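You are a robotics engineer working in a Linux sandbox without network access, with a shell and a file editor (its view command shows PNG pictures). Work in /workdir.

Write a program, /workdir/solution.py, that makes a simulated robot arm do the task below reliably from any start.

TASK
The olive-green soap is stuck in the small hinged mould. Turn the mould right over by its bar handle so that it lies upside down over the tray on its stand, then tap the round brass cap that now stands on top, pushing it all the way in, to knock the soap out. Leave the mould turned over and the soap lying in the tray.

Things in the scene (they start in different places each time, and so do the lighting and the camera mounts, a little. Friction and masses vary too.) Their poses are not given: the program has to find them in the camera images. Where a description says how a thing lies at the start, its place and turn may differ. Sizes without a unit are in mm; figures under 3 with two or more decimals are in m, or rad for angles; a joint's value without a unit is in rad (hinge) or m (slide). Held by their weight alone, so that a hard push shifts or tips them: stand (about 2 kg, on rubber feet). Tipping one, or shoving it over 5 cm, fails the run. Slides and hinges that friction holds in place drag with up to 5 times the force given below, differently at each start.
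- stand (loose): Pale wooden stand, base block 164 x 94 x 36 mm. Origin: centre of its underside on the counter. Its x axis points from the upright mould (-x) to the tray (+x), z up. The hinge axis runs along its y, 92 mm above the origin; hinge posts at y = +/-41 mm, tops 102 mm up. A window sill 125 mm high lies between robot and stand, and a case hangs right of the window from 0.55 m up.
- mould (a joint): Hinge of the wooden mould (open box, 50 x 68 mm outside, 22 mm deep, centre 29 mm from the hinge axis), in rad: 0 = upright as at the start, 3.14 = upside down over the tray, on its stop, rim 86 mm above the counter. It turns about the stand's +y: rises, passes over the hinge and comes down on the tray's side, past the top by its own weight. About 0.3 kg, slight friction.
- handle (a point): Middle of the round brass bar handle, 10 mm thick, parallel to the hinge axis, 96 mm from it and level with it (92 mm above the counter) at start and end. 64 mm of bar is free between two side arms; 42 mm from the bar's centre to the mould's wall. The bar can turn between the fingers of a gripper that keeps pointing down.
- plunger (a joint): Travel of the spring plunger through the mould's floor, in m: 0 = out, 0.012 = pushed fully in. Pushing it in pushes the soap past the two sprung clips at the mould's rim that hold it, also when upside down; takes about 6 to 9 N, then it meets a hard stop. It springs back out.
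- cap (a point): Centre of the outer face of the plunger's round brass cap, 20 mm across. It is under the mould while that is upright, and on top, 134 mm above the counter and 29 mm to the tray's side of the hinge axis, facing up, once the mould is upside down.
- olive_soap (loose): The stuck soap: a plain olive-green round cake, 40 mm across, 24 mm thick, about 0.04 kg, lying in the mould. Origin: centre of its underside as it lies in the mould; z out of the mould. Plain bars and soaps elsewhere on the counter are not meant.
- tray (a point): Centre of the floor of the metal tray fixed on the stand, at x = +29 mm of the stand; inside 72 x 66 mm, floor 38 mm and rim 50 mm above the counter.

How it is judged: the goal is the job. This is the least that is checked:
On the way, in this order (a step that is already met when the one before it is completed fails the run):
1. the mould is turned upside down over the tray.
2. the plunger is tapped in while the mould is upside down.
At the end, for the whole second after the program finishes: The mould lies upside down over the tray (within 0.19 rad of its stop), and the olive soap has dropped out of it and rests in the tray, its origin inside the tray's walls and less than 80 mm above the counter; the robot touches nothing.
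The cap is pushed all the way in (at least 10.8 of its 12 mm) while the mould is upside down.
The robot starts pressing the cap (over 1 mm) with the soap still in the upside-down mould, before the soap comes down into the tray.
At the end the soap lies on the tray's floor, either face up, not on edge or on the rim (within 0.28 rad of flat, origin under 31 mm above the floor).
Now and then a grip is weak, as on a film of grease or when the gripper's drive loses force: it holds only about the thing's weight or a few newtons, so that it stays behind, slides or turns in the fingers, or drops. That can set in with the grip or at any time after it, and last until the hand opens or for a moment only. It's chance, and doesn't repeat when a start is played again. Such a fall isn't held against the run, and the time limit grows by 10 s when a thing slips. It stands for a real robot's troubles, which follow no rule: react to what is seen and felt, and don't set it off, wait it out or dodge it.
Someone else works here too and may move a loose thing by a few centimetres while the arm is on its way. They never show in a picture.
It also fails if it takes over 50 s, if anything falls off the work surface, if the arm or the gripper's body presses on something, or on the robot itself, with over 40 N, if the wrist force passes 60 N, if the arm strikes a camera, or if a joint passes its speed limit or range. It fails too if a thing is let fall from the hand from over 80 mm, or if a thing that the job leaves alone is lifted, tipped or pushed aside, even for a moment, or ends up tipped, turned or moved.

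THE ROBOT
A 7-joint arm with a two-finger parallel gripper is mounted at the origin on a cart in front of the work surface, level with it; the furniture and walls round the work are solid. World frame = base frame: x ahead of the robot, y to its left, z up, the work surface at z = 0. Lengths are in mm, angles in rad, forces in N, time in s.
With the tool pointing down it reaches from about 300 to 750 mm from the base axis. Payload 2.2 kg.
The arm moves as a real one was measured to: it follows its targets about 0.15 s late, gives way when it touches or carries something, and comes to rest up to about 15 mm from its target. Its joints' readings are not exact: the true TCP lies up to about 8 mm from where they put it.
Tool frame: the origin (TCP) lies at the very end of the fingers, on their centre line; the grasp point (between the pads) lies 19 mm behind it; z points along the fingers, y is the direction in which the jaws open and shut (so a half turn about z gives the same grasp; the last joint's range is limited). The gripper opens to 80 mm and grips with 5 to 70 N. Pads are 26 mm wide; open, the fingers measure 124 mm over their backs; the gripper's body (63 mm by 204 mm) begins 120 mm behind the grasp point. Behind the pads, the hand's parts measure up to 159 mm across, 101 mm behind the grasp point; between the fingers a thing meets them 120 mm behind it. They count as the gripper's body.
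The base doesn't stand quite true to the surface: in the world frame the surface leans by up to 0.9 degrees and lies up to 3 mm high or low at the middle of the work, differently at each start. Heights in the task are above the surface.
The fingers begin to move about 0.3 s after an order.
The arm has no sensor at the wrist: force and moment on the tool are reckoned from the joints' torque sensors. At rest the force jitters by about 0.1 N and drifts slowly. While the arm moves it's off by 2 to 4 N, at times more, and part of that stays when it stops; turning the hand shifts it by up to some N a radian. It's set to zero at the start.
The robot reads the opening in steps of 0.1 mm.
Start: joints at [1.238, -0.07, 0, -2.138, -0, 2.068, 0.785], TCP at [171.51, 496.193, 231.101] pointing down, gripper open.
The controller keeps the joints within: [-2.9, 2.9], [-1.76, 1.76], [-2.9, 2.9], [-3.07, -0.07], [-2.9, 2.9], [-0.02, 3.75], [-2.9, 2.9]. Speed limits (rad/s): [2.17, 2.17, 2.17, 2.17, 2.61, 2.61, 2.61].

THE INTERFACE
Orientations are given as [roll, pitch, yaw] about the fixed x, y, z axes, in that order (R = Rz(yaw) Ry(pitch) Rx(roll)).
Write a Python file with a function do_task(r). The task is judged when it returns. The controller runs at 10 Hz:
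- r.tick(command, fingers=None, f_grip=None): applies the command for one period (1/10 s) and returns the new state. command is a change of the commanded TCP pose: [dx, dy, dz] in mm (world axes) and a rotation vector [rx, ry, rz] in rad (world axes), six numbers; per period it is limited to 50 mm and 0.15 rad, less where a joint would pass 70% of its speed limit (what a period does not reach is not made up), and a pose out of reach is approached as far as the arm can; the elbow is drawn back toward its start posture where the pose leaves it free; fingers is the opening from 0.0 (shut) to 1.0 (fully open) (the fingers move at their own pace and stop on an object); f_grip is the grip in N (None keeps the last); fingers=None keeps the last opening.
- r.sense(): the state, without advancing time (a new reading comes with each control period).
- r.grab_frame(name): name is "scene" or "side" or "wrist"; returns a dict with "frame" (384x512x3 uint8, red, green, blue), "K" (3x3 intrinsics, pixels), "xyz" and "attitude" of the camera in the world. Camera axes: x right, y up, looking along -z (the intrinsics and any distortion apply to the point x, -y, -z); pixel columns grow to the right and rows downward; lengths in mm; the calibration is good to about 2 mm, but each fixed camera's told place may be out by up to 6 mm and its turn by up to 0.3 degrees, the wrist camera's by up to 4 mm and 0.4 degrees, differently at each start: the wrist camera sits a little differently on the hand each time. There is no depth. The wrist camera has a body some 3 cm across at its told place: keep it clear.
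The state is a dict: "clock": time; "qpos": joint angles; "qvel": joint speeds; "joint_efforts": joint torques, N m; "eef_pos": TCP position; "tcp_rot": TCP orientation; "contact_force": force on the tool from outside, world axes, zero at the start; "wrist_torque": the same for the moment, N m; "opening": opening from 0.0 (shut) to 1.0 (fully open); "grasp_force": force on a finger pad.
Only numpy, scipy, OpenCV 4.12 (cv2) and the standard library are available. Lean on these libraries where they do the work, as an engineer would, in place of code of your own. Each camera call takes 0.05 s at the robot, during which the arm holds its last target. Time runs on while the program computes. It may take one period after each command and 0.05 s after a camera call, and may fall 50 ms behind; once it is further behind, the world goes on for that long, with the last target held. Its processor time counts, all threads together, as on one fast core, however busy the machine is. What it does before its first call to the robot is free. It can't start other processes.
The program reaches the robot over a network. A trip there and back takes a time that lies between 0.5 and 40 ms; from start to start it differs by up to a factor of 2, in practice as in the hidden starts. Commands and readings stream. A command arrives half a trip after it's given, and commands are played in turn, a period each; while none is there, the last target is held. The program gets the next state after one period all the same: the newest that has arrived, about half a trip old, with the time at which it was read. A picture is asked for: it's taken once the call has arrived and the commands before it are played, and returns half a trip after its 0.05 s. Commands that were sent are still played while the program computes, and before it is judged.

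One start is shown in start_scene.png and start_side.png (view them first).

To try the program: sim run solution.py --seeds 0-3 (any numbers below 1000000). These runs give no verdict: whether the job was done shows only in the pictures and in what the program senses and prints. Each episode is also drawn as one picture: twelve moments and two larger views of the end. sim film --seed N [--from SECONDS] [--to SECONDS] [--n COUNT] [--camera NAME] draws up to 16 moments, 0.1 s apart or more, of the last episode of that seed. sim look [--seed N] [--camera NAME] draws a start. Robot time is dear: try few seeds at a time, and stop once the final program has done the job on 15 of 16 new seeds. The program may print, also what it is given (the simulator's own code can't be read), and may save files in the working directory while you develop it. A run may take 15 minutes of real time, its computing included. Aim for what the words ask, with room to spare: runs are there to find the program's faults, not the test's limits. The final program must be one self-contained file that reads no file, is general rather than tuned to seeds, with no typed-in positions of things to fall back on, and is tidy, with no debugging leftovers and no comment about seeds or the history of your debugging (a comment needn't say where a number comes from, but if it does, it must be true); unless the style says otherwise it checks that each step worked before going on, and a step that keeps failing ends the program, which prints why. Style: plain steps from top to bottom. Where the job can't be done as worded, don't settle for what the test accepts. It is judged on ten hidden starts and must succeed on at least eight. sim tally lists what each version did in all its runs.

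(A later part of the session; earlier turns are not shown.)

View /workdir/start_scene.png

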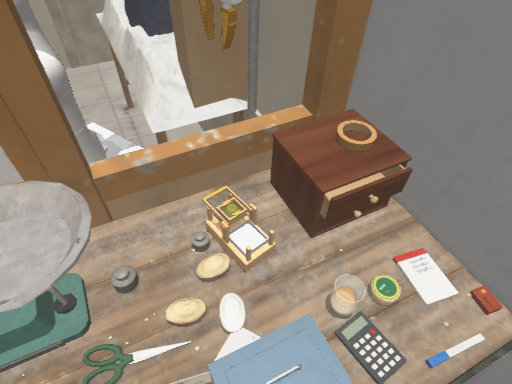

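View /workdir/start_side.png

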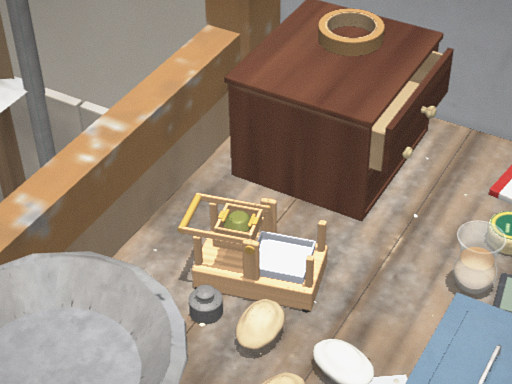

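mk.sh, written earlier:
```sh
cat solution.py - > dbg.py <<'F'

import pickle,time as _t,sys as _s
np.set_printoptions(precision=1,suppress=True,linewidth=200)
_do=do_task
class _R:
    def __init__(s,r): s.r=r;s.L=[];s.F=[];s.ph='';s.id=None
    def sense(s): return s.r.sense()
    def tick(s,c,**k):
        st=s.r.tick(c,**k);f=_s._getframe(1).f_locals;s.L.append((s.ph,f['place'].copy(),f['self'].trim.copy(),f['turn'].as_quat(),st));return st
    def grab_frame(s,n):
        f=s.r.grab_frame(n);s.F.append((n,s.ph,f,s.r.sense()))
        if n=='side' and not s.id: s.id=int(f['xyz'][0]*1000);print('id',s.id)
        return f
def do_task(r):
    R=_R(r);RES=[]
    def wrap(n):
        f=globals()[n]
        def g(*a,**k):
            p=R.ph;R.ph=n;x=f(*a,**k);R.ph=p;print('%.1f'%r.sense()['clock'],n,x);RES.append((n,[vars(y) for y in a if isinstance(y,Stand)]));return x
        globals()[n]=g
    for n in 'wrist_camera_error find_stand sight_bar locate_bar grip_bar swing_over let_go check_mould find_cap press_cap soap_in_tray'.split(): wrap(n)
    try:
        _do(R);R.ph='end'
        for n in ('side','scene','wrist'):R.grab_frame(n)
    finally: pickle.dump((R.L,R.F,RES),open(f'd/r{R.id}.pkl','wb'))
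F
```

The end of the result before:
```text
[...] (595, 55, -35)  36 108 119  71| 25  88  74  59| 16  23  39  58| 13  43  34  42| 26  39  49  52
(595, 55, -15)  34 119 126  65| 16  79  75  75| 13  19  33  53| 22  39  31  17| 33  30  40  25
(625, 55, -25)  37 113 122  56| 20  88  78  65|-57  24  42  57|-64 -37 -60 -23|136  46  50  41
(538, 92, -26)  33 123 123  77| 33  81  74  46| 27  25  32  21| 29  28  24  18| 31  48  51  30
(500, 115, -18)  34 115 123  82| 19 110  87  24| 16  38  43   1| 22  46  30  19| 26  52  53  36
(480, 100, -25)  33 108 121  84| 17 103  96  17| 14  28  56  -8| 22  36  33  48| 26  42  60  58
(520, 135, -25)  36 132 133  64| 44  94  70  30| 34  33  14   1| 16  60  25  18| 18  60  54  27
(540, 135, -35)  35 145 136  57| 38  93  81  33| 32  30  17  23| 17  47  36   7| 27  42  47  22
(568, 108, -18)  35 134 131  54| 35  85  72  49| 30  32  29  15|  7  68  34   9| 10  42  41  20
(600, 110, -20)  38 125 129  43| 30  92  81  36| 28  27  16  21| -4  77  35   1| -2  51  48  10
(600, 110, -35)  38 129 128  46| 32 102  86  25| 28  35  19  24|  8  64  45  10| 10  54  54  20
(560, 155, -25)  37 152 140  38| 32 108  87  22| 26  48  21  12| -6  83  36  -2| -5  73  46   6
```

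```bash
cd /workdir; python3 - <<'E'
from ed import *
e=Ed()
e.r('''    """The elbow's place and axes for each tool pose, with the arm in an upright plane."""''','''    """For each tool pose, with the arm in an upright plane: the elbow's place and axes, and
    the reach that is left to spare."""''')
e.r('    return elbow, axes\n','    return elbow, axes, upper_arm + forearm - span[:, 0]\n')
e.r('def plan_leans(','''def crowding(stand, points, leans):
    """For each place of the grasp point and lean, a cost that grows as room or reach runs out."""
    axes = leaning(stand, leans).as_matrix()
    tcp = stand.world(points) - axes @ GRASP_POINT
    elbow, elbow_axes, spare_reach = elbow_frames(tcp, axes[:, :, 2])
    gaps = np.array([clearance(tcp - stand.origin * UP, axes, HAND_BALLS),
                     clearance(elbow, elbow_axes, ELBOW_BALLS), spare_reach - 10])
    return np.exp(-gaps / 10).sum(axis=0) + leans ** 2 @ [0.3, 0.6]


def plan_leans(''')
e.r('    places = np.tile(stand.world(points), (3, 1))\n','')
e.span('        axes = leaning(stand, trials)','        change =','        each = crowding(stand, np.tile(points, (3, 1)), trials).reshape(3, count)\n')
e.span('SIDE_ARM =','OVERHEAD','SIDE_ARMS = np.array([[76.0, 35.0, 96.0], [76.0, -35.0, 96.0]])     # their tops, on the stop\n')
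e.span('        stroke = SIDE_ARM','        arm.go_to(stand, stand.local(home','''        points = SIDE_ARMS + [0, 7, 15]
        leans = np.vstack([plan_leans(stand, [point], last_back=BACK_BY_MOULD) for point in points])
        roomier = np.argmin(crowding(stand, points, leans))
        side_arm, lean = SIDE_ARMS[roomier], leans[roomier]
        home, turn = pose(stand, side_arm, lean, np.zeros(3))
        raised = side_arm[0] * np.tan(np.pi - angle)
''')
e.r("by the handle's left arm","by an arm of the handle")
e.span('    def withdraw','    def give_way','''    def draw_back(self, stand, distance):
        """Move out of contact: along the fingers, only a little more steeply."""
        away = distance * unit(0.3 * UP - self.turn.apply(UP))
        self.go_to(stand, stand.local(self.grasp_point + away), None, speed=130)
        self.in_contact = False

''')
e.r('''    def look(self''','''    @property
    def grasp_point(self):
        return self.wanted + self.turn.apply(GRASP_POINT)

    def look(self''')
e.r('start = stand.local(self.wanted + self.turn.apply(GRASP_POINT))','start = stand.local(self.grasp_point)')
e.r('straight to a point of the stand."""','straight to a point of the stand; `lean` may be left open (None)."""')
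e.r('draw_back(20)       #','draw_back(seen, 20)     #');e.r('draw_back(80)','draw_back(stand, 80)');e.r('draw_back(105','draw_back(stand, 105')
e.t=e.t.replace('let_go(arm)','let_go(arm, stand)')
e.r('''    arm.withdraw(touch + 40 * UP)
''','''    arm.draw_back(stand, 75)
''')
e.r('''    unloaded = arm.force
    for _ in arm.travel([(place -''','''    unloaded = arm.force
    arm.set_fingers(NARROW_OPENING, BAR_GRIP)
    for _ in arm.travel([(place -''')
e.r('set_fingers(28,','set_fingers(NARROW_OPENING,');e.r('WORK_OPENING = 40.0','WORK_OPENING = 40.0\nNARROW_OPENING = 30.0')
e.save()
E
sed -i 's/^FING=\(.*\)$/FING=\1;FING[:,1]-=5*np.sign(FING[:,1])/' t2.py; OMP_NUM_THREADS=1 python3 t2.py
```

```text
(550, 25, -35)  31 103 102  86| 15  73  82  94|  9  19  65  83|  7  23  47  70| 21  26  50  80
(525, 55, -33)  32 106 113  86| 19  88  96  56| 13  15  37  32| 14  21  34  55| 20  42  70  66
(495, 65, -28)  29 108 129  85| 39  59  62  44| 16  24  49  16| 14  34  50  69| 21  34  74  78
(525, 55, -15)  29 108 122  87| 31  64  66  51| 14  28  34  31| 20  32  38  45| 29  33  52  58
(595, 55, -35)  35 107 110  72| 25  88  74  59| 14  23  39  59|  7  47  37  45| 14  41  51  54
(595, 55, -15)  33 119 126  67| 16  79  75  76| 13  19  33  52| 17  43  33  17| 30  30  40  28
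(625, 55, -25)  36 113 118  57| 21  88  77  65| 20  23  42  57|  4  60  43  37| 12  48  51  43
(538, 92, -26)  33 123 123  78| 33  81  74  50| 27  25  32  25| 26  30  23  21| 33  48  51  33
(500, 115, -18)  34 115 123  84| 19 110  87  28| 16  38  42   3| 12  51  34  26| 28  52  53  39
(480, 100, -25)  32 108 121  84| 17 103  96  21| 14  28  56  -3| 22  38  36  48| 26  42  60  58
(520, 135, -25)  36 132 133  66| 44  94  70  34| 33  33  14   6| 19  34  46  42| 30  61  55  51
(540, 135, -35)  35 143 132  58| 39  93  81  32| 31  30  17  27| 14  38  35  45| 28  44  43  33
(568, 108, -18)  35 134 130  56| 35  85  72  50| 30  32  29  16| 20  23  22  31| 40  42  41  33
(600, 110, -20)  38 126 129  43| 30  93  81  37| 25  27  16  22| 18  32  27  26| 33  48  41  23
(600, 110, -35)  38 129 120  47| 33 102  86  25| 22  35  19  24| 11  31  33  44| 23  57  54  34
(560, 155, -25)  37 151 139  38| 33 108  87  22| 27  47  21  12| 25  29  26  20| 28  76  49  29
```

```bash
cd /workdir; python3 - <<'E'
from ed import *
e=Ed()
e.span('ELBOW_BALLS =','MOST_LEAN','''ELBOW_BALLS = np.array([[-18, 67, 30, 38], [18, 67, 30, 38], [55, 39, 30, 44],
                        [90, 14, 30, 50], [125, -4, 30, 56], [175, -4, 30, 56]])
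''')
e.save()
E
OMP_NUM_THREADS=1 python3 t2.py; cat > cl.py <<'E'
from u import *
import sys,clr,t2,os
for fn in sorted(glob.glob('d/r*.pkl'),key=os.path.getmtime)[-int(sys.argv[1]):]:
    L,F,RES=pickle.load(open(fn,'rb'));z=[r for r in RES if r[1]and r[0] in('grip_bar','press_cap')][-1][1][0]['origin']*[0,0,1]
    C=np.array([[clr.clear(s['qpos']).min(),*t2.hand(s['eef_pos']-z,Ro.from_euler('xyz',s['tcp_rot']))] for *_,s in L])
    print(fn,[(round(C[i,k]),L[i][0][:4],round(L[i][4]['clock'],1)) for k,i in enumerate(C.argmin(0))],max(np.linalg.norm(s['contact_force']) for ph,*_,s in L if ph in('swing_over','grip_bar','let_go')).round(1))
E
sh mk.sh; sim run dbg.py --seeds 10-15 | grep -v -e swing_over -e let_go -e drawn -e sight_bar; python3 cl.py 6
```

```text
(550, 25, -35)  33 102  98  86| 16  72  81  93| 12  15  68  85| 14  17  42  65| 31  25  47  74
(525, 55, -33)  33 106 110  86| 19  87  95  56| 14  13  37  32| 16  19  33  53| 20  42  70  64
(495, 65, -28)  31 108 129  85| 40  56  59  43| 16  24  47  16| 14  34  49  69| 21  33  73  78
(525, 55, -15)  29 108 122  87| 34  62  63  51| 15  28  32  31| 20  32  38  45| 18  38  65  58
(595, 55, -35)  37 107 107  72| 26  87  73  58| 21  23  38  58| 15  40  32  40| 26  35  47  50
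(595, 55, -15)  35 119 126  67| 17  78  74  75| 14  18  30  50| 24  37  30  14| 36  29  40  25
(625, 55, -25)  37 107 109  57| 21  88  77  65| 20  23  33  50| 17  50  36  30| 26  42  48  36
(538, 92, -26)  35 121 121  79| 37  78  71  49| 30  24  31  24| 25  31  22  22| 34  46  47  34
(500, 115, -18)  35 113 122  84| 19 108  86  28| 16  37  42   3| 16  48  31  24| 30  49  54  38
(480, 100, -25)  33 108 121  84| 17 102  96  21| 15  28  57  -3| 22  38  36  48| 27  41  61  59
(520, 135, -25)  37 133 133  66| 47  92  69  34| 35  31  13   6| 21  33  45  41| 31  61  55  51
(540, 135, -35)  36 144 135  58| 39  92  81  32| 34  30  16  27| 14  38  35  44| 29  42  47  33
(568, 108, -18)  36 131 126  56| 37  83  71  48| 32  28  21  16| 22  22  21  30| 43  40  42  31
(600, 110, -20)  39 124 127  44| 31  92  81  37| 30  26  16  20| 24  28  25  25| 39  47  38  23
(600, 110, -35)  39 128 117  46| 34 101  85  24| 32  34  18  23| 18  26  27  38| 32  52  52  31
(560, 155, -25)  38 151 139  38| 34 107  86  21| 30  47  20  10| 25  29  26  19| 30  73  46  29
seed 10: ran (28.03 s)
  peaks (forces smoothed over 0.04 s; joint_speed as a share of its limit): {'wrist_N': 16.99, 'joint_speed': 0.49}
  printed:
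    0.1 wrist_camera_error [2.6 2.6 0.9]
    id 556916
    0.1 find_stand [534.5 162.9   0. ]@-27.0
    5.2 locate_bar ([534.5 162.9   0. ]@-27.0, array([ 18.3, -16.4,  -3.7]))
    7.9 grip_bar True
    13.9 check_mould ([534.5 162.9   0. ]@-27.0, np.float64(2.7576202181510405))
      push exp 123.0 low 82.3 stop 98.63185892282534 xy [ 3.7 -0.8 16.1] [-2.4  0.5 14.4]
    19.8 check_mould ([534.5 162.9   0. ]@-27.0, np.float64(3.141592653589793))
    19.8 seat_mould ([534.5 162.9   0. ]@-27.0, array([ 18.3, -16.4,   0.7]))
    21.6 find_cap [572.1 131.3 134.7]
      push exp 140.0 low 120.0 stop 126.74339702392673 xy [ 0.8  1.4 19.3] [-2.   0.7 18.3]
    26.3 press_cap True
    26.4 soap_in_tray True
    26.5 check_mould ([534.5 162.9   0. ]@-27.0, np.float64(3.141592653589793))
    done: the mould is turned over and the soap lies in the tray
seed 11: ran (27.88 s, 0.05 s of it while the program computed)
  peaks (forces smoothed over 0.04 s; joint_speed as a share of its limit): {'wrist_N': 16.89, 'joint_speed': 0.39}
  printed:
    0.1 wrist_camera_error [ 3.6 -1.4  1.5]
    id 532570
    0.1 find_stand [557.3 118.2  -0. ]@-28.2
    5.1 locate_bar ([557.3 118.2  -0. ]@-28.2, array([  9.8,  -6.2, -14.9]))
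    8.0 grip_bar True
    14.1 check_mould ([557.3 118.2  -0. ]@-28.2, np.float64(2.7576202181510405))
      push exp 111.8 low 71.1 stop 95.49330660856106 xy [ 1.1 -0.9 19.2] [-2.   3.2 16.8]
    19.8 check_mould ([557.3 118.2  -0. ]@-28.2, np.float64(3.12413936106985))
    19.8 seat_mould ([557.3 118.2  -0. ]@-28.2, array([ 9.8, -6.2, -4.8]))
    21.5 find_cap [589.1  95.9 129.2]
      push exp 136.5 low 116.5 stop 124.97660674878536 xy [ 0.9 -0.8 21. ] [ 1.4  3.7 18.7]
    26.2 press_cap True
    26.2 soap_in_tray True
    26.3 check_mould ([557.3 118.2  -0. ]@-28.2, np.float64(3.12413936106985))
    done: the mould is turned over and the soap lies in the tray
seed 12: ran (26.52 s, 0.13 s of it while the program computed)
  peaks (forces smoothed over 0.04 s; joint_speed as a share of its limit): {'wrist_N': 17.13, 'joint_speed': 0.25}
  printed:
    0.1 wrist_camera_error [1.5 0.2 0.5]
    id 546242
    0.1 find_stand [492.3  92.4   0. ]@-26.9
    5.2 locate_bar ([492.3  92.4   0. ]@-26.9, array([14.3, -5.5, -6.3]))
    8.2 grip_bar True
    14.2 check_mould ([492.3  92.4   0. ]@-26.9, np.float64(3.1066860685499065))
      push exp 92.4 low 79.7 stop 102.12758403607025 xy [-3.   0.1 17.7] [-3.1  0.7 17.3]
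    18.3 check_mould ([492.3  92.4   0. ]@-26.9, np.float64(3.1066860685499065))
    18.3 seat_mould ([492.3  92.4   0. ]@-26.9, array([14.3, -5.5,  2.4]))
    19.9 find_cap [533.8  79.2 136.4]
      push exp 143.7 low 123.7 stop 128.7160779132904 xy [ 1.   0.9 20. ] [-1.3  0.9 18.3]
    24.8 press_cap True
    24.8 soap_in_tray True
    24.9 check_mould ([492.3  92.4   0. ]@-26.9, np.float64(3.1066860685499065))
    done: the mould is turned over and the soap lies in the tray
seed 13: ran (27.87 s)
  peaks (forces smoothed over 0.04 s; joint_speed as a share of its limit): {'wrist_N': 18.87, 'joint_speed': 0.55}
  printed:
    0.1 wrist_camera_error [ 2.  -2.2  0.9]
    id 568057
    0.1 find_stand [536.8 135.9   0. ]@-25.8
    5.4 locate_bar ([536.8 135.9   0. ]@-25.8, array([15.6, -5.6, -3.8]))
    8.4 grip_bar True
    14.3 check_mould ([536.8 135.9   0. ]@-25.8, np.float64(2.792526803190927))
      push exp 119.9 low 82.2 stop 97.414157492376 xy [ 2.9 -0.5 15.5] [-1.   4.2 13.5]
    20.2 check_mould ([536.8 135.9   0. ]@-25.8, np.float64(3.141592653589793))
    20.2 seat_mould ([536.8 135.9   0. ]@-25.8, array([15.6, -5.6, -0.1]))
    21.8 find_cap [579.1 115.4 133.9]
      push exp 140.9 low 120.9 stop 126.81849898581912 xy [-2.7 -1.  23.5] [ 0.5  5.4 18.2]
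    26.2 press_cap True
    26.2 soap_in_tray True
    26.3 check_mould ([536.8 135.9   0. ]@-25.8, np.float64(3.141592653589793))
    done: the mould is turned over and the soap lies in the tray
seed 14: ran (29.38 s)
  peaks (forces smoothed over 0.04 s; joint_speed as a share of its limit): {'wrist_N': 17.06, 'joint_speed': 0.41}
  printed:
    0.1 wrist_camera_error [ 3.6 -1.   1.5]
    id 559113
    0.1 find_stand [625.   75.2   0. ]@-17.4
    5.9 locate_bar ([625.   75.2   0. ]@-17.4, array([ 8.5,  3.6, -4.8]))
    8.9 grip_bar True
    15.0 check_mould ([625.   75.2   0. ]@-17.4, np.float64(2.6878070480712677))
      push exp 128.3 low 81.2 stop 100.424124087125 xy [-1.7 -1.6 17.6] [-0.7  0.2 15.1]
    21.1 check_mould ([625.   75.2   0. ]@-17.4, np.float64(3.12413936106985))
    21.1 seat_mould ([625.   75.2   0. ]@-17.4, array([8.5, 3.6, 1.7]))
    23.0 find_cap [661.   69.3 135.7]
      push exp 142.5 low 122.5 stop 128.53185469757912 xy [ 0.5 -0.1 21. ] [-1.4  2.5 18.1]
    27.7 press_cap True
    27.8 soap_in_tray True
    27.8 check_mould ([625.   75.2   0. ]@-17.4, np.float64(3.12413936106985))
    done: the mould is turned over and the soap lies in the tray
seed 15: ran (27.13 s)
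  peaks (forces smoothed over 0.04 s; joint_speed as a share of its limit): {'wrist_N': 17.74, 'joint_speed': 0.32}
  printed:
    0.1 wrist_camera_error [2.6 4.  0.9]
    id 562789
    0.1 find_stand [570.2  90.1   0. ]@-28.1
    5.8 locate_bar ([570.2  90.1   0. ]@-28.1, array([ 8.5,  0.2, -8.7]))
    8.6 grip_bar True
    14.7 check_mould ([570.2  90.1   0. ]@-28.1, np.float64(3.141592653589793))
      push exp 87.3 low 77.3 stop 94.21034954492819 xy [-2.1 -0.4 17.4] [-1.   0.1 16.3]
    19.3 check_mould ([570.2  90.1   0. ]@-28.1, np.float64(3.141592653589793))
    19.3 seat_mould ([570.2  90.1   0. ]@-28.1, array([ 8.5,  0.2, -3.9]))
    20.7 find_cap [604.9  72.4 130.1]
      push exp 137.7 low 117.7 stop 124.90147762137026 xy [ 0.4 -0.8 22.2] [-0.2  0.7 17.7]
    25.4 press_cap True
    25.5 soap_in_tray True
    25.6 check_mould ([570.2  90.1   0. ]@-28.1, np.float64(3.141592653589793))
    done: the mould is turned over and the soap lies in the tray
6 run
d/r546242.pkl [(18, 'let_', 13.0), (23, 'grip', 7.6), (33, 'seat', 17.6), (12, 'grip', 8.1)] 10.6
d/r556916.pkl [(18, 'seat', 16.7), (30, 'let_', 12.6), (7, 'grip', 7.6), (21, 'let_', 13.0)] 13.0
d/r568057.pkl [(14, 'seat', 17.1), (28, 'grip', 7.9), (16, 'grip', 8.1), (20, 'pres', 26.1)] 7.4
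d/r532570.pkl [(22, 'seat', 16.2), (16, 'grip', 8.0), (21, 'swin', 8.5), (8, 'seat', 19.1)] 11.1
d/r559113.pkl [(18, 'seat', 17.3), (18, 'swin', 9.0), (21, 'grip', 8.6), (19, 'pres', 27.5)] 11.2
d/r562789.pkl [(28, 'grip', 6.9), (19, 'grip', 8.6), (31, 'swin', 9.1), (9, 'seat', 19.0)] 11.2
```

```bash
cd /workdir; python3 - <<'E'
from ed import *
e=Ed()
e.span('def sight_bar','def hover_over_bar','''def sight_bar(arm, seen, shift, slack):
    """The shift from the side view's stand to where the wrist camera has it, or None."""
    bar = find_bar(arm.look("wrist"), seen.shifted(shift), 0, slack)
    return None if bar is None else seen.local(bar.middle) - handle(0)


''')
e.span('        far, far_slope =','    raise Failure("the wrist','''        shift = sight_bar(arm, seen, np.zeros(3), slack=35)
        if shift is None:
            seen = find_stand(arm)
            continue
        seen = hover_over_bar(arm, seen, shift, 0)
        shift = sight_bar(arm, seen, shift, slack=14)
        if shift is not None:
            return seen, shift
''')
e.r('0.7 * (stopped','0.5 * (stopped')
e.r('which adds to\n            # the difference','which about\n            # doubles the difference')
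e.r('radians(162)','radians(165)');e.r('radians(150)','radians(147)')
e.save()
E
cat solution.py; python3 -m pyflakes solution.py; awk 'length>100' solution.py
```

```bash
cd /workdir; sh mk.sh; sim run dbg.py --seeds 16-21 | grep -v -e swing_over -e let_go -e drawn ; python3 cl.py 6
```

```text
"""Turn the soap mould over by its bar handle, then press its cap to knock the soap out.

The side camera finds the stand, tells how far the mould is turned and sees the soap in the
tray. The wrist camera places the bar and the cap relative to the fingers. With the hand
upright the elbow would hit the right window post, so the hand works leaning to the left.
Lengths are in mm, angles in rad, forces in N.
"""
from dataclasses import dataclass
from itertools import product

import cv2
import numpy as np
from scipy.interpolate import interp1d
from scipy.optimize import Bounds, minimize
from scipy.spatial.transform import Rotation, Slerp

UP = np.array([0.0, 0.0, 1.0])
PERIOD = 0.1
TRIES = 4

# The stand, in its own frame.
HINGE = np.array([0.0, 0.0, 92.0])
SOAP_IN_MOULD = np.array([-29.0, 0.0, 96.0])
SOAP_IN_TRAY = np.array([29.0, 0.0, 56.0])
CAP = np.array([29.0, 0.0, 134.0])
SIDE_ARMS = np.array([[76.0, 35.0, 96.0], [76.0, -35.0, 96.0]])     # their tops, on the stop
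OVERHEAD = np.array([0.0, 10.0, 225.0])
HANDLE_RADIUS = 96.0
BAR_LENGTH = 76.0
BAR_FREE_LENGTH = 64.0
PLUNGER_TRAVEL = 12.0
LET_GO_ANGLE = np.radians(165)      # any lower, the wrist camera comes near the drawer box
NEARLY_OVER = np.radians(147)

# The hand, in the tool frame.
GRASP_POINT = np.array([0.0, 0.0, -17.0])
TIP_CORNER = np.array([12.5, 0.0, 0.0])     # the fingertips' lowest corner as the hand leans
FULL_OPENING = 80.0
WORK_OPENING = 40.0
NARROW_OPENING = 30.0
BAR_GRIP = 16.0
SHUT_GRIP = 40.0

# Keep-out boxes round the fixed furniture, in the window's frame: inward, leftward, up.
WINDOW = Rotation.from_euler("z", np.radians(-30.7))
KEEP_OUT = np.array([[[163, -200, 0], [253, 32, 1500]],        # right post
                     [[222, -200, 550], [360, 80, 1500]],      # hanging case
                     [[160, 0, 0], [230, 700, 128]],           # sill
                     [[315, 475, 0], [570, 760, 181]]])        # drawer box
# Balls (x, y, z, radius) that cover the hand, in the tool frame, and the right side of the
# elbow, in a frame on the elbow joint that runs outward, rightward and up.
HAND_BALLS = np.array([[80, -8, -185, 24]]
                      + [[15, y, -156, 20] for y in range(-84, 85, 21)]
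                      + [[0, s * y, z, 14] for s in (-1, 1)
                         for y, z in ((31, -45), (38, -60), (44, -75), (48, -90), (48, -120))])
ELBOW_BALLS = np.array([[-18, 67, 30, 38], [18, 67, 30, 38], [55, 39, 30, 44],
                        [90, 14, 30, 50], [125, -4, 30, 56], [175, -4, 30, 56]])
MOST_LEAN = np.radians([40, 28])    # to the left, back
BACK_BY_MOULD = np.radians(10)      # further back, the fingers lean on the upturned mould


class Failure(Exception):
    """A step could not be done."""


@dataclass
class Stand:
    origin: np.ndarray
    yaw: float

    @property
    def turn(self):
        return Rotation.from_euler("z", self.yaw)

    def world(self, local):
        return self.origin + self.turn.apply(local)

    def local(self, world):
        return self.turn.inv().apply(world - self.origin)

    def shifted(self, shift):
        return Stand(self.world(shift), self.yaw)


def unit(vectors):
    return vectors / np.linalg.norm(vectors, axis=-1, keepdims=True)


def stand_with(local, world, yaw):
    """The stand whose point `local` lies at `world`."""
    return Stand(world - Rotation.from_euler("z", yaw).apply(local), yaw)


def handle(angle):
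    """The bar's middle in the stand's frame, at a given angle of the mould."""
    return HINGE + HANDLE_RADIUS * np.array([-np.cos(angle), 0.0, np.sin(angle)])


# ---------------------------------------------------------------- seeing

class View:
    """A picture with its camera's pose, and two colour measures that shade hardly alters."""

    def __init__(self, shot):
        self.K = shot["K"]
        self.place = np.array(shot["xyz"], float)
        self.axes = Rotation.from_euler("xyz", shot["attitude"]).as_matrix() * [1, -1, -1]
        red, green, blue = cv2.split(np.log(shot["frame"].astype(np.float32) + 4))
        self.yellow = 2 * green - red - blue    # high on brass, olive soap and the fingers
        self.green = green - red

    def ray(self, pixel):
        return self.axes @ np.linalg.solve(self.K, [pixel[0], pixel[1], 1.0])

    def at_height(self, pixel, z):
        ray = self.ray(pixel)
        return self.place + ray * (z - self.place[2]) / ray[2]

    def olive(self, greener):
        """Mask of what is yellower than most of the picture, and greener by the given amount."""
        yellow, green = (cv2.GaussianBlur(c, (0, 0), 1) for c in (self.yellow, self.green))
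        return np.uint8((yellow > np.median(yellow) + 0.2) & (green > np.median(green) + greener))

    def from_above(self, image, stand, centre, reach):
        """Map the level plane round `centre` in the stand's frame, at 1 mm a pixel."""
        corner = stand.world(centre - [reach, reach, 0]) - self.place
        plane = np.column_stack([stand.turn.as_matrix()[:, :2], corner])
        return cv2.warpPerspective(image, self.K @ self.axes.T @ plane, (2 * reach + 1,) * 2,
                                   flags=cv2.INTER_LINEAR | cv2.WARP_INVERSE_MAP,
                                   borderMode=cv2.BORDER_REPLICATE)


def blob_at(mask, seed):
    """The (x, y) pixels of the blob that holds the pixel `seed`."""
    labels = cv2.connectedComponents(mask.astype(np.uint8))[1]
    return np.argwhere(mask & (labels == labels[seed[1], seed[0]]))[:, ::-1]


@dataclass
class Bar:
    middle: np.ndarray
    length: float
    yaw: float

    @property
    def whole(self):
        return BAR_FREE_LENGTH - 9 < self.length < BAR_LENGTH + 9


def find_bar(view, stand, angle, slack):
    """The clearest narrow brass stripe within `slack` of where the bar should be, or None."""
    border = 45
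    centre, reach = handle(angle), slack + border
    top = cv2.GaussianBlur(view.from_above(view.yellow, stand, centre, reach), (0, 0), 1)
    narrow = cv2.morphologyEx(np.minimum(top, 0.6), cv2.MORPH_TOPHAT, np.ones((1, 19)))
    _, contrast, _, peak = cv2.minMaxLoc(cv2.blur(narrow, (7, 55))[border:-border, border:-border])
    mask = cv2.morphologyEx(np.uint8(narrow > contrast / 2), cv2.MORPH_OPEN, np.ones((5, 5)))
    points = blob_at(mask > 0, np.add(peak, border)).astype(np.float32) - reach
    if contrast < 0.16 or len(points) < 200:
        return None
    shaft = points[abs(points[:, 1] - points[:, 1].mean()) < 0.42 * np.ptp(points[:, 1])]
    dx, dy, x, y = cv2.fitLine(shaft, cv2.DIST_L2, 0, 0.01, 0.01).ravel()
    along = np.array([dx, dy]) * np.sign(dy)
    if np.std(points @ [-dy, dx]) > 3.9:    # too broad for the bar
        return None
    right, left = np.percentile((points - [x, y]) @ along, [1, 99])
    # The near end can be hidden by a side arm or the drawer box, so go by the far one.
    to_middle = right + BAR_LENGTH / 2 if stand.local(view.place)[1] > 0 else left - BAR_LENGTH / 2
    middle = stand.world(centre + np.append([x, y] + to_middle * along, 0))
    return Bar(middle, left - right, stand.yaw - np.arctan2(along[0], along[1]))


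def see_stand(view, guess, angle, search=50):
    """The stand within `search` of `guess`, if its whole bar is seen at the mould's `angle`."""
    steps = range(-search, search + 1, 25)
    for offset in sorted(product(steps, steps, [0]), key=np.linalg.norm):
        bar = find_bar(view, guess.shifted(offset), angle, 14)
        bar = bar and find_bar(view, stand_with(handle(angle), bar.middle, bar.yaw), angle, 12)
        if bar and bar.whole and abs(bar.yaw - guess.yaw) < 0.3:
            return stand_with(handle(angle), bar.middle, bar.yaw)
    return None


def see_angle(view, stand):
    """The mould's angle on a stand whose place is known, or None."""
    angles = np.linspace(0, np.pi, 181)
    circle = stand.world([handle(angle) for angle in angles]) - view.place
    fits = []
    for angle in angles[::6]:
        bar = find_bar(view, stand, angle, 10)
        if bar and bar.whole and abs(bar.yaw - stand.yaw) < 0.12:
            miss = np.linalg.norm(np.cross(circle, unit(bar.middle - view.place)), axis=1)
            if miss.min() < 11:
                fits.append((miss.min(), angles[miss.argmin()]))
    return min(fits)[1] if fits else None


def find_cap(view, stand):
    """The centre of the brass disc round where the cap should be, or None."""
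    reach = 40
    top = cv2.GaussianBlur(view.from_above(view.yellow, stand, CAP, reach), (0, 0), 1)
    radius = np.hypot(*np.mgrid[-17:18, -17:18])
    disc, ring = radius <= 10, (radius >= 13) & (radius <= 17)
    match = cv2.matchTemplate(top, np.float32(disc / disc.sum() - ring / ring.sum()), cv2.TM_CCORR)
    _, contrast, _, corner = cv2.minMaxLoc(match)
    x, y = np.add(corner, 17)
    points = blob_at(top > top[y - 5:y + 6, x - 5:x + 6].mean() - contrast / 2, (x, y)) - reach
    if contrast < 0.15 or not 200 < len(points) < 1400:
        return None
    far_edge = np.percentile(points[:, 1], 0.5)     # the near edge merges with the cap's side
    face = points[points[:, 1] < far_edge + 15]
    return stand.world(CAP + [face[:, 0].mean(), far_edge + 9.5, 0])


def soap_in_tray(view, stand):
    tray = view.from_above(view.olive(greener=-0.03), stand, SOAP_IN_TRAY, 30)
    return tray[:36].sum() > 50         # the mould hides the tray's far half


def wrist_camera_error(view, state):
    """How far the wrist camera sits beside its told place, in the tool frame, judged by where it
    sees the open fingertips. Zero if they can't be made out."""
    mask = np.uint8(cv2.GaussianBlur(view.yellow, (0, 0), 1) > 0.27)
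    count, labels, stats, _ = cv2.connectedComponentsWithStats(mask)
    if count < 3:
        return np.zeros(3)
    tips = []
    for finger in np.argsort(stats[1:, cv2.CC_STAT_AREA])[-2:] + 1:
        row = stats[finger, cv2.CC_STAT_TOP]
        tips.append([np.nonzero(labels[row:row + 3] == finger)[1].mean(), row])
    tool = Rotation.from_euler("xyz", state["tcp_rot"])
    expected = state["eef_pos"] + tool.apply(TIP_CORNER) - view.place
    ray = unit(view.ray(np.mean(tips, axis=0)))
    error = tool.inv().apply(expected - ray * (ray @ expected))
    return error if np.linalg.norm(error) < 8 else np.zeros(3)


# ---------------------------------------------------------------- choosing the hand's lean

def leaning(stand, lean):
    """The tool's orientation: jaws across the bar, leaning (to the left, back)."""
    tilt = Rotation.from_euler("xy", -np.asarray(lean))
    return stand.turn * tilt * Rotation.from_euler("xz", [np.pi, np.pi / 2])


def elbow_frames(tcp, tool_z):
    """For each tool pose, with the arm in an upright plane: the elbow's place and axes, and
    the reach that is left to spare."""
    shoulder, upper_arm, forearm, wrist_offset, hand = 333 * UP, 326.6, 392.8, 88, 312
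    last_joint = tcp - hand * tool_z
    elbow = shoulder + upper_arm * UP
    for _ in range(3):
        reach = last_joint - elbow
        wrist = last_joint - wrist_offset * unit(np.cross(tool_z, np.cross(reach, tool_z)))
        span = np.linalg.norm(wrist - shoulder, axis=1, keepdims=True)
        bend = np.clip((upper_arm ** 2 + span ** 2 - forearm ** 2) / (2 * upper_arm * span), -1, 1)
        rise = np.arcsin((wrist - shoulder)[:, 2:] / span) + np.arccos(bend)
        outward = unit(wrist * [1, 1, 0])
        elbow = shoulder + upper_arm * (np.cos(rise) * outward + np.sin(rise) * UP)
    axes = np.stack(np.broadcast_arrays(outward, np.cross(outward, UP), UP), axis=2)
    return elbow, axes, upper_arm + forearm - span[:, 0]


def clearance(places, axes, balls):
    """For each frame, the least gap between its balls and the keep-out boxes."""
    centres = (places[:, None] + balls[:, :3] @ axes.transpose(0, 2, 1)) @ WINDOW.as_matrix()
    out = np.maximum(KEEP_OUT[:, 0] - centres[:, :, None], centres[:, :, None] - KEEP_OUT[:, 1])
    distance = np.linalg.norm(np.maximum(out, 0), axis=3) + np.minimum(out.max(axis=3), 0)
    return (distance - balls[:, 3:]).min(axis=(1, 2))


def crowding(stand, points, leans):
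    """For each place of the grasp point and lean, a cost that grows as room or reach runs out."""
    axes = leaning(stand, leans).as_matrix()
    tcp = stand.world(points) - axes @ GRASP_POINT
    elbow, elbow_axes, spare_reach = elbow_frames(tcp, axes[:, :, 2])
    gaps = np.array([clearance(tcp - stand.origin * UP, axes, HAND_BALLS),
                     clearance(elbow, elbow_axes, ELBOW_BALLS), spare_reach - 10])
    return np.exp(-gaps / 10).sum(axis=0) + leans ** 2 @ [0.3, 0.6]


def plan_leans(stand, points, first=None, last=None, last_back=MOST_LEAN[1]):
    """A smoothly changing lean for each place of the grasp point, that keeps the elbow and the
    hand clear of the furniture. The first and the last lean may be given."""
    count, delta = len(points), 1e-4

    def cost(flat):
        leans = flat.reshape(count, 2)
        trials = np.vstack([leans, leans + [delta, 0], leans + [0, delta]])
        each = crowding(stand, np.tile(points, (3, 1)), trials).reshape(3, count)
        change = np.diff(leans, axis=0, prepend=leans[:1], append=leans[-1:])
        slope = (each[1:] - each[0]).T / delta - 40 * np.diff(change, axis=0)
        return each[0].sum() + 20 * (change ** 2).sum(), slope.ravel()

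    low, high = np.zeros((count, 2)), np.tile(MOST_LEAN, (count, 1))
    high[-1, 1] = last_back
    for index, lean in ((0, first), (-1, last)):
        if lean is not None:
            low[index] = high[index] = lean
    guess = np.clip(MOST_LEAN * [0.9, 0.2], low, high)
    best = minimize(cost, guess.ravel(), jac=True, bounds=Bounds(low.ravel(), high.ravel()),
                    options={"maxfun": 60, "ftol": 1e-4})
    return best.x.reshape(count, 2)


def pose(stand, point, lean, part=GRASP_POINT):
    """The TCP's place and orientation that put a part of the hand at a point of the stand."""
    turn = leaning(stand, lean)
    return stand.world(point) - turn.apply(part), turn


def plan_swing(stand, start):
    """The bar's way round the hinge from the angle `start`, and the lean at each point of it."""
    angles = np.linspace(start, LET_GO_ANGLE, int((LET_GO_ANGLE - start) / 0.2) + 2)
    points = [handle(angle) for angle in angles]
    return points, plan_leans(stand, points, last_back=BACK_BY_MOULD)


# ---------------------------------------------------------------- moving

class Arm:
    """Keeps the wanted TCP pose, and a trim on the command that makes up for the arm's give."""

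    def __init__(self, robot):
        self.robot = robot
        self.state = robot.sense()
        self.wanted = self.sent = self.wanted_before = np.array(self.state["eef_pos"])
        self.turn = Rotation.from_euler("xyz", self.state["tcp_rot"])
        self.trim = np.zeros(3)
        self.in_contact = False
        self.camera_error = wrist_camera_error(View(robot.grab_frame("wrist")), self.state)

    @property
    def force(self):
        return np.array(self.state["contact_force"])

    @property
    def opening(self):
        return self.state["opening"] * FULL_OPENING

    @property
    def grasp_point(self):
        return self.wanted + self.turn.apply(GRASP_POINT)

    def look(self, camera):
        view = View(self.robot.grab_frame(camera))
        if camera == "wrist":
            view.place += self.turn.apply(self.camera_error)
        return view

    def step(self, place, turn, **fingers):
        target = place + self.trim
        command = np.append(target - self.sent, (turn * self.turn.inv()).as_rotvec())
        self.state = self.robot.tick(command, **fingers)
        if not self.in_contact:     # the readings trail the commands by two periods
            miss = self.wanted_before - self.state["eef_pos"]
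            self.trim = np.clip(self.trim + 0.18 * miss, -18, 18)
        self.wanted_before, self.wanted, self.sent, self.turn = self.wanted, place, target, turn

    def hold(self, periods=1):
        for _ in range(periods):
            self.step(self.wanted, self.turn)

    def set_fingers(self, opening, grip):
        self.step(self.wanted, self.turn, fingers=opening / FULL_OPENING, f_grip=grip)

    def travel(self, poses, speed):
        """Move through the poses, easing in and out; yields after each period."""
        places = np.array([self.wanted] + [place for place, _ in poses])
        turns = Rotation.concatenate([self.turn] + [turn for _, turn in poses])
        legs = np.hypot(np.linalg.norm(np.diff(places, axis=0), axis=1),
                        200 * (turns[1:] * turns[:-1].inv()).magnitude())
        marks = np.append(0, np.cumsum(legs + 1e-6))
        pace = np.convolve(np.ones(int(marks[-1] / speed / PERIOD) + 1), np.ones(4))
        stations = np.minimum(marks[-1] * np.cumsum(pace) / pace.sum(), marks[-1])
        for place, turn in zip(interp1d(marks, places, axis=0)(stations),
                               Slerp(marks, turns)(stations)):
            self.step(place, turn)
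            yield

    def move(self, poses, speed):
        for _ in self.travel(poses, speed):
            pass

    def go_to(self, stand, point, lean, speed=180):
        """Take the grasp point straight to a point of the stand; `lean` may be left open (None)."""
        start = stand.local(self.grasp_point)
        points = np.linspace(start, point, int(np.linalg.norm(point - start) / 30) + 2)
        x, y, z = (stand.turn.inv() * self.turn).apply(-UP)
        leans = plan_leans(stand, points, first=[np.arcsin(y), np.arctan2(-x, z)], last=lean)
        self.move([pose(stand, *way) for way in zip(points[1:], leans[1:])], speed)

    def settle(self):
        """Wait until the arm rests where it is wanted."""
        self.hold(3)
        for _ in range(7):
            if np.linalg.norm(self.wanted - self.state["eef_pos"]) < 2:
                break
            self.hold()

    def push_down(self, expected, force, lowest):
        """Move down until the TCP meets `force` or passes the height `lowest`; contact is
        awaited from the height `expected`. Returns the height at which it is stopped, or None."""
        unloaded = self.force
        while self.state["eef_pos"][2] > lowest and self.wanted[2] > lowest - 40:
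            load = (self.force - unloaded)[2]
            self.in_contact |= load > 4 or self.state["eef_pos"][2] < expected + 3
            if load > force:
                self.hold(3)
                return self.state["eef_pos"][2]
            self.step(self.wanted - 2.5 * UP, self.turn)
        return None

    def draw_back(self, stand, distance):
        """Move out of contact: along the fingers, only a little more steeply."""
        away = distance * unit(0.3 * UP - self.turn.apply(UP))
        self.go_to(stand, stand.local(self.grasp_point + away), None, speed=130)
        self.in_contact = False

    def give_way(self, force, directions, slack):
        """Trim the command to ease any force beyond `slack` along the given directions."""
        for direction in directions:
            load = force @ direction
            self.trim += direction * np.clip(0.15 * (load - np.clip(load, -slack, slack)), -2, 2)


# ---------------------------------------------------------------- the steps

def find_stand(arm):
    """Find the olive soap that has the brass bar beside it."""
    for _ in range(TRIES):
        view = arm.look("side")
        _, _, stats, centres = cv2.connectedComponentsWithStats(view.olive(greener=0.04))
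        for blob in np.argsort(-stats[1:, cv2.CC_STAT_AREA])[:6] + 1:
            soap = view.at_height(centres[blob], SOAP_IN_MOULD[2])
            for yaw in np.radians(sorted(range(-180, 180, 15), key=abs)):
                stand = see_stand(view, stand_with(SOAP_IN_MOULD, soap, yaw), 0, search=0)
                if stand and np.linalg.norm(stand.world(SOAP_IN_MOULD) - soap) < 18:
                    return stand
    raise Failure("the mould with the olive soap is not to be seen")


def look_again(arm, seen, angle):
    """The stand as the side camera now sees it, and whether it has been moved."""
    now = see_stand(arm.look("side"), seen, angle) or seen
    points = [handle(angle), HINGE]
    moved = np.linalg.norm(now.world(points) - seen.world(points), axis=1).max() > 9
    if moved:
        print("the stand has been moved")
    return (now, True) if moved else (seen, False)


def check_mould(arm, seen):
    """The stand as the side camera now sees it, and the mould's angle."""
    for _ in range(TRIES):
        view = arm.look("side")
        angle = see_angle(view, seen)
        if angle is not None:
            return seen, angle
        for stop in (0, np.pi):
            now = see_stand(view, seen, stop)
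            if now:
                return now, stop
        arm.draw_back(seen, 20)     # the fingers may be spoiling the view
    raise Failure("the mould's handle is not to be seen")


def sight_bar(arm, seen, shift, slack):
    """The shift from the side view's stand to where the wrist camera has it, or None."""
    bar = find_bar(arm.look("wrist"), seen.shifted(shift), 0, slack)
    return None if bar is None else seen.local(bar.middle) - handle(0)


def hover_over_bar(arm, seen, shift, angle):
    """Point the fingers at the bar from a short way off, following the stand if it's moved."""
    for _ in range(TRIES):
        stand = seen.shifted(shift)
        lean = plan_swing(stand, angle)[1][0]
        back_off = (stand.turn.inv() * leaning(stand, lean)).apply([0, 0, -70])
        arm.go_to(stand, handle(angle) + back_off, lean)
        arm.settle()
        seen, moved = look_again(arm, seen, angle)
        if not moved:
            return seen
    raise Failure("the stand does not keep still")


def locate_bar(arm, seen):
    """Sight the bar from overhead and then from close by. Returns the stand in the side view,
    and the shift from there to where it lies for the arm."""
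    for _ in range(TRIES):
        arm.go_to(seen, OVERHEAD, plan_leans(seen, [OVERHEAD])[0], speed=250)
        arm.hold(3)
        seen, _ = look_again(arm, seen, 0)
        shift = sight_bar(arm, seen, np.zeros(3), slack=35)
        if shift is None:
            seen = find_stand(arm)
            continue
        seen = hover_over_bar(arm, seen, shift, 0)
        shift = sight_bar(arm, seen, shift, slack=14)
        if shift is not None:
            return seen, shift
    raise Failure("the wrist camera could not place the bar")


def holds_bar(arm):
    return 3.5 < arm.opening < 15


def grip_bar(arm, place, turn):
    """Come down round the bar and close on it; False if something is in the way or it's missed."""
    unloaded = arm.force
    arm.set_fingers(NARROW_OPENING, BAR_GRIP)
    for _ in arm.travel([(place - turn.apply([0, 0, 42]), turn), (place, turn)], 70):
        if np.linalg.norm(arm.force - unloaded) > 9:
            return False
    arm.settle()
    unloaded = arm.force
    arm.in_contact = True
    arm.set_fingers(0, BAR_GRIP)
    for _ in range(8):
        arm.give_way(arm.force - unloaded, [turn.apply([0, 1, 0])], slack=1.5)
        arm.hold()
    return holds_bar(arm)


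def swing_over(arm, stand, poses, unloaded):
    """Carry the bar round the hinge until it is a little above its stop, or slips out."""
    across = stand.turn.apply([0, 1, 0])
    for _ in arm.travel(poses, 80):
        load = arm.force - unloaded
        if not holds_bar(arm) or np.linalg.norm(load) > 22:
            print("the mould jams" if holds_bar(arm) else "the bar has slipped out")
            return
        spoke = arm.state["eef_pos"] + arm.turn.apply(GRASP_POINT) - stand.world(HINGE)
        arm.give_way(load, [unit(spoke), across], slack=3)
    arm.hold(2)


def let_go(arm, stand):
    """Open a little, and draw the fingers back from the bar before they open further."""
    arm.set_fingers(NARROW_OPENING, BAR_GRIP)
    arm.hold(5)
    arm.draw_back(stand, 80)
    arm.set_fingers(WORK_OPENING, BAR_GRIP)
    arm.hold(2)


def turn_mould(arm, seen):
    """Turn the mould over by its bar, taking hold again wherever a slip has left it. Returns
    what locate_bar does, and the angle reached."""
    seen, shift = locate_bar(arm, seen)
    angle = 0
    for _ in range(TRIES):
        stand, unloaded = seen.shifted(shift), arm.force
        poses = [pose(stand, *way) for way in zip(*plan_swing(stand, angle))]
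        gripped = grip_bar(arm, *poses[0])
        if gripped:
            swing_over(arm, stand, poses[1:], unloaded)
            let_go(arm, stand)
            seen, angle = check_mould(arm, seen)
        else:
            print("missed the bar")
            let_go(arm, stand)
        if angle > NEARLY_OVER:
            return seen, shift, angle
        if gripped or angle > 0:
            seen = hover_over_bar(arm, seen, shift, angle)
        else:
            seen, shift = locate_bar(arm, seen)
    raise Failure("the mould could not be turned over")


def seat_mould(arm, seen, shift, angle):
    """Friction may hold the mould short of its stop: push it home by an arm of the handle.
    Returns the stand in the side view, and the shift with its height corrected by the touch."""
    arm.set_fingers(0, SHUT_GRIP)
    for _ in range(TRIES):
        stand = seen.shifted(shift)
        points = SIDE_ARMS + [0, 7, 15]
        leans = np.vstack([plan_leans(stand, [point], last_back=BACK_BY_MOULD) for point in points])
        roomier = np.argmin(crowding(stand, points, leans))
        side_arm, lean = SIDE_ARMS[roomier], leans[roomier]
        home, turn = pose(stand, side_arm, lean, np.zeros(3))
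        raised = side_arm[0] * np.tan(np.pi - angle)
        arm.go_to(stand, stand.local(home + (raised + 22) * UP + turn.apply(GRASP_POINT)), lean)
        arm.settle()
        stopped = arm.push_down(home[2] + raised, force=12, lowest=home[2] - 10)
        arm.draw_back(stand, 105 if stopped is None else 85)
        arm.hold(2)
        if stopped is None:
            print("missed the handle's arm")
            seen, _ = look_again(arm, seen, angle)
            continue
        seen, angle = check_mould(arm, seen)
        if stopped < home[2] + 5 or angle > np.pi - 0.1:
            # A wrong height also puts the slanting fingertips off to one side, which about
            # doubles the difference that is felt.
            return seen, shift + 0.5 * (stopped - home[2]) * UP
        if angle < NEARLY_OVER:
            break
    raise Failure("the mould does not come down on its stop")


def press_cap(arm, stand, lean, force):
    """Push the cap down to its hard stop with the shut fingertips; True if it went all the way."""
    # Aim a little left of the middle: the fingertips can only slide off on the right.
    touch, turn = pose(stand, CAP + [0, 3, 0], lean, TIP_CORNER)
    pushed_in = touch[2] - PLUNGER_TRAVEL
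    arm.move([(touch + 20 * UP, turn)], 60)
    arm.settle()
    stopped = arm.push_down(touch[2], force, lowest=pushed_in - 8)
    arm.draw_back(stand, 75)
    return stopped is not None and abs(stopped - pushed_in) < 7


def knock_out_soap(arm, seen, shift):
    force = 15
    for _ in range(TRIES):
        stand = seen.shifted(shift)
        lean = plan_leans(stand, [CAP + 20 * UP])[0]
        arm.go_to(stand, CAP + 55 * UP, lean)
        arm.settle()
        seen, moved = look_again(arm, seen, np.pi)
        if moved:
            continue
        cap = find_cap(arm.look("wrist"), stand)
        if cap is None:
            print("the cap is not to be seen")
            continue
        pushed_in = press_cap(arm, stand_with(CAP, cap, stand.yaw), lean, force)
        if pushed_in and soap_in_tray(arm.look("side"), seen):
            return seen
        print("the soap is not in the tray" if pushed_in else "the cap did not go all the way in")
        force = 24
    raise Failure("the soap could not be knocked out")


def do_task(r):
    arm = Arm(r)
    try:
        seen = find_stand(arm)
        arm.set_fingers(WORK_OPENING, BAR_GRIP)
        seen, shift, angle = turn_mould(arm, seen)
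        seen, shift = seat_mould(arm, seen, shift, angle)
        seen = knock_out_soap(arm, seen, shift)
        if check_mould(arm, seen)[1] < np.pi - 0.12:
            raise Failure("the mould has not stayed on its stop")
        print("done: the mould is turned over and the soap lies in the tray")
    except Failure as failure:
        print("stopped:", failure)
```

```text
seed 16: ran (28.29 s)
  peaks (forces smoothed over 0.04 s; joint_speed as a share of its limit): {'wrist_N': 17.22, 'joint_speed': 0.46}
  printed:
    0.1 wrist_camera_error [4.4 0.6 1.7]
    id 568659
    0.2 find_stand [539.6  77.7   0. ]@-24.9
    3.4 sight_bar [ 8.  5. -0.]
    5.8 sight_bar [ 7.7  0.7 -0. ]
    5.8 locate_bar ([539.6  77.7   0. ]@-24.9, array([ 7.7,  0.7, -0. ]))
    8.5 grip_bar True
    14.8 check_mould ([539.6  77.7   0. ]@-24.9, np.float64(2.8623399732707004))
      push exp 117.8 low 86.0 stop 100.09700183592409 xy [ 1.1 -0.2 15.3] [-0.8 -0.  17.9]
    20.3 check_mould ([539.6  77.7   0. ]@-24.9, np.float64(3.12413936106985))
    20.3 seat_mould ([539.6  77.7   0. ]@-24.9, array([7.7, 0.7, 2. ]))
    22.3 find_cap [579.6  64.9 136. ]
      push exp 142.9 low 122.9 stop 130.33403862781125 xy [ 1.1  0.5 20. ] [-3.2  1.6 21.9]
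    26.5 press_cap True
    26.6 soap_in_tray True
    26.7 check_mould ([539.6  77.7   0. ]@-24.9, np.float64(3.12413936106985))
    done: the mould is turned over and the soap lies in the tray
seed 17: ran (28.67 s)
  peaks (forces smoothed over 0.04 s; joint_speed as a share of its limit): {'wrist_N': 17.65, 'joint_speed': 0.32}
  printed:
    0.1 wrist_camera_error [0.1 0.2 0. ]
    id 539692
    0.1 find_stand [509.   52.7   0. ]@-23.1
    3.4 sight_bar [12.  12.9  0. ]
    5.7 sight_bar [9.4 8.8 0. ]
    5.7 locate_bar ([509.   52.7   0. ]@-23.1, array([9.4, 8.8, 0. ]))
    8.4 grip_bar True
    14.7 check_mould ([509.   52.7   0. ]@-23.1, np.float64(2.792526803190927))
      push exp 123.7 low 86.0 stop 94.51103179367213 xy [-0.2  0.6 16.3] [-0.9  0.8 16.2]
    20.8 check_mould ([509.   52.7   0. ]@-23.1, np.float64(3.141592653589793))
    20.8 seat_mould ([509.   52.7   0. ]@-23.1, array([ 9.4,  8.8, -0.7]))
    22.1 find_cap [547.3  41.  133.3]
      push exp 140.7 low 120.7 stop 128.13098875019426 xy [ 0.9  0.9 19.9] [-1.8  3.6 18.2]
    27.0 press_cap True
    27.1 soap_in_tray True
    27.1 check_mould ([509.   52.7   0. ]@-23.1, np.float64(3.141592653589793))
    done: the mould is turned over and the soap lies in the tray
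seed 18: ran (28.01 s)
  peaks (forces smoothed over 0.04 s; joint_speed as a share of its limit): {'wrist_N': 17.1, 'joint_speed': 0.27}
  printed:
    0.1 wrist_camera_error [ 4.4 -0.8  1.8]
    id 525755
    0.1 find_stand [550.  148.1   0. ]@-27.2
    3.2 sight_bar [18.1 -3.1  0. ]
    5.4 sight_bar [16.8 -7.3  0. ]
    5.4 locate_bar ([550.  148.1   0. ]@-27.2, array([16.8, -7.3,  0. ]))
    8.3 grip_bar True
    14.3 check_mould ([550.  148.1   0. ]@-27.2, np.float64(2.792526803190927))
      push exp 123.7 low 86.0 stop 97.56253465199568 xy [ 1.2 -0.5 16.9] [ 0.8 -1.3 16.8]
    20.3 check_mould ([550.  148.1   0. ]@-27.2, np.float64(3.141592653589793))
    20.3 seat_mould ([550.  148.1   0. ]@-27.2, array([16.8, -7.3,  0.8]))
    22.1 find_cap [586.4 117.3 134.8]
      push exp 141.3 low 121.3 stop 129.29542984949825 xy [ 0.1 -0.2 20.4] [-0.4 -0.2 18.6]
    26.3 press_cap True
    26.4 soap_in_tray True
    26.5 check_mould ([550.  148.1   0. ]@-27.2, np.float64(3.141592653589793))
    done: the mould is turned over and the soap lies in the tray
seed 19: ran (28.62 s)
  peaks (forces smoothed over 0.04 s; joint_speed as a share of its limit): {'wrist_N': 18.02, 'joint_speed': 0.33}
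  printed:
    0.1 wrist_camera_error [0. 0. 0.]
    id 532528
    0.1 find_stand [596.2 112.2   0. ]@-27.5
    3.4 sight_bar [ 7.5  2.6 -0. ]
    5.6 sight_bar [ 5.6 -1.6 -0. ]
    5.6 locate_bar ([596.2 112.2   0. ]@-27.5, array([ 5.6, -1.6, -0. ]))
    8.6 grip_bar True
    14.8 check_mould ([596.2 112.2   0. ]@-27.5, np.float64(2.792526803190927))
      push exp 123.7 low 86.0 stop 96.58147567023832 xy [ 2.1 -1.1 18.4] [ 0.5  1.6 14.1]
    20.9 check_mould ([596.2 112.2   0. ]@-27.5, np.float64(3.141592653589793))
    20.9 seat_mould ([596.2 112.2   0. ]@-27.5, array([ 5.6, -1.6,  0.3]))
    22.6 find_cap [624.6  90.6 134.3]
      push exp 141.1 low 121.1 stop 127.60225452231808 xy [ 1.6  0.2 21.5] [ 0.7  4.3 18. ]
    26.9 press_cap True
    27.0 soap_in_tray True
    27.1 check_mould ([596.2 112.2   0. ]@-27.5, np.float64(3.12413936106985))
    done: the mould is turned over and the soap lies in the tray
seed 20: stopped at 2.83 s: the arm or the gripper's body pressed on something with over 40 N (arm forearm on shopfront_c2) (2.83 s)
  peaks (forces smoothed over 0.04 s; joint_speed as a share of its limit): {'wrist_N': 2.39, 'joint_speed': 0.21}
  printed:
    0.1 wrist_camera_error [ 2.3 -0.1  0.9]
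    id 542473
    0.1 find_stand [510.4  49.5   0. ]@-21.7
seed 21: ran (28.53 s)
  peaks (forces smoothed over 0.04 s; joint_speed as a share of its limit): {'wrist_N': 18.54, 'joint_speed': 0.34}
  printed:
    0.1 wrist_camera_error [ 0.4 -0.4  0.2]
    id 563601
    0.1 find_stand [616.6  90.5   0. ]@-28.2
    3.6 sight_bar [13.4 10.   0. ]
    5.8 sight_bar [12.  7.  0.]
    5.8 locate_bar ([616.6  90.5   0. ]@-28.2, array([12.,  7.,  0.]))
    8.8 grip_bar True
    14.9 check_mould ([616.6  90.5   0. ]@-28.2, np.float64(2.792526803190927))
      push exp 123.7 low 86.0 stop 98.89985741459064 xy [-2.6 -1.2 18.2] [ 0.1 -1.6 16.1]
    20.6 check_mould ([616.6  90.5   0. ]@-28.2, np.float64(3.141592653589793))
    20.6 seat_mould ([616.6  90.5   0. ]@-28.2, array([12. ,  7. ,  1.4]))
    22.4 find_cap [658.7  78.8 135.4]
      push exp 142.0 low 122.0 stop 127.1891371952312 xy [ 0.6 -0.4 22.7] [-0.7  0.3 19.1]
    26.9 press_cap True
    26.9 soap_in_tray True
    27.0 check_mould ([616.6  90.5   0. ]@-28.2, np.float64(3.141592653589793))
    done: the mould is turned over and the soap lies in the tray
6 run
d/r539692.pkl [(10, 'let_', 13.5), (29, 'pres', 26.1), (33, 'seat', 20.2), (29, 'swin', 8.5)] 8.1
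d/r568659.pkl [(23, 'swin', 9.6), (19, 'let_', 13.4), (20, 'grip', 8.4), (16, 'seat', 19.6)] 9.8
d/r532528.pkl [(20, 'seat', 16.0), (24, 'seat', 19.7), (18, 'grip', 8.2), (24, 'let_', 14.0)] 8.3
d/r525755.pkl [(23, 'seat', 15.6), (22, 'seat', 19.1), (15, 'swin', 8.4), (19, 'let_', 13.5)] 11.1
Traceback (most recent call last):
  File "/workdir/cl.py", line 4, in <module>
    L,F,RES=pickle.load(open(fn,'rb'));z=[r for r in RES if r[1]and r[0] in('grip_bar','press_cap')][-1][1][0]['origin']*[0,0,1]
                                         ~~~~~~~~~~~~~~~~~~~~~~~~~~~~~~~~~~~~~~~~~~~~~~~~~~~~~~~~~~~^^^^
IndexError: list index out of range
```

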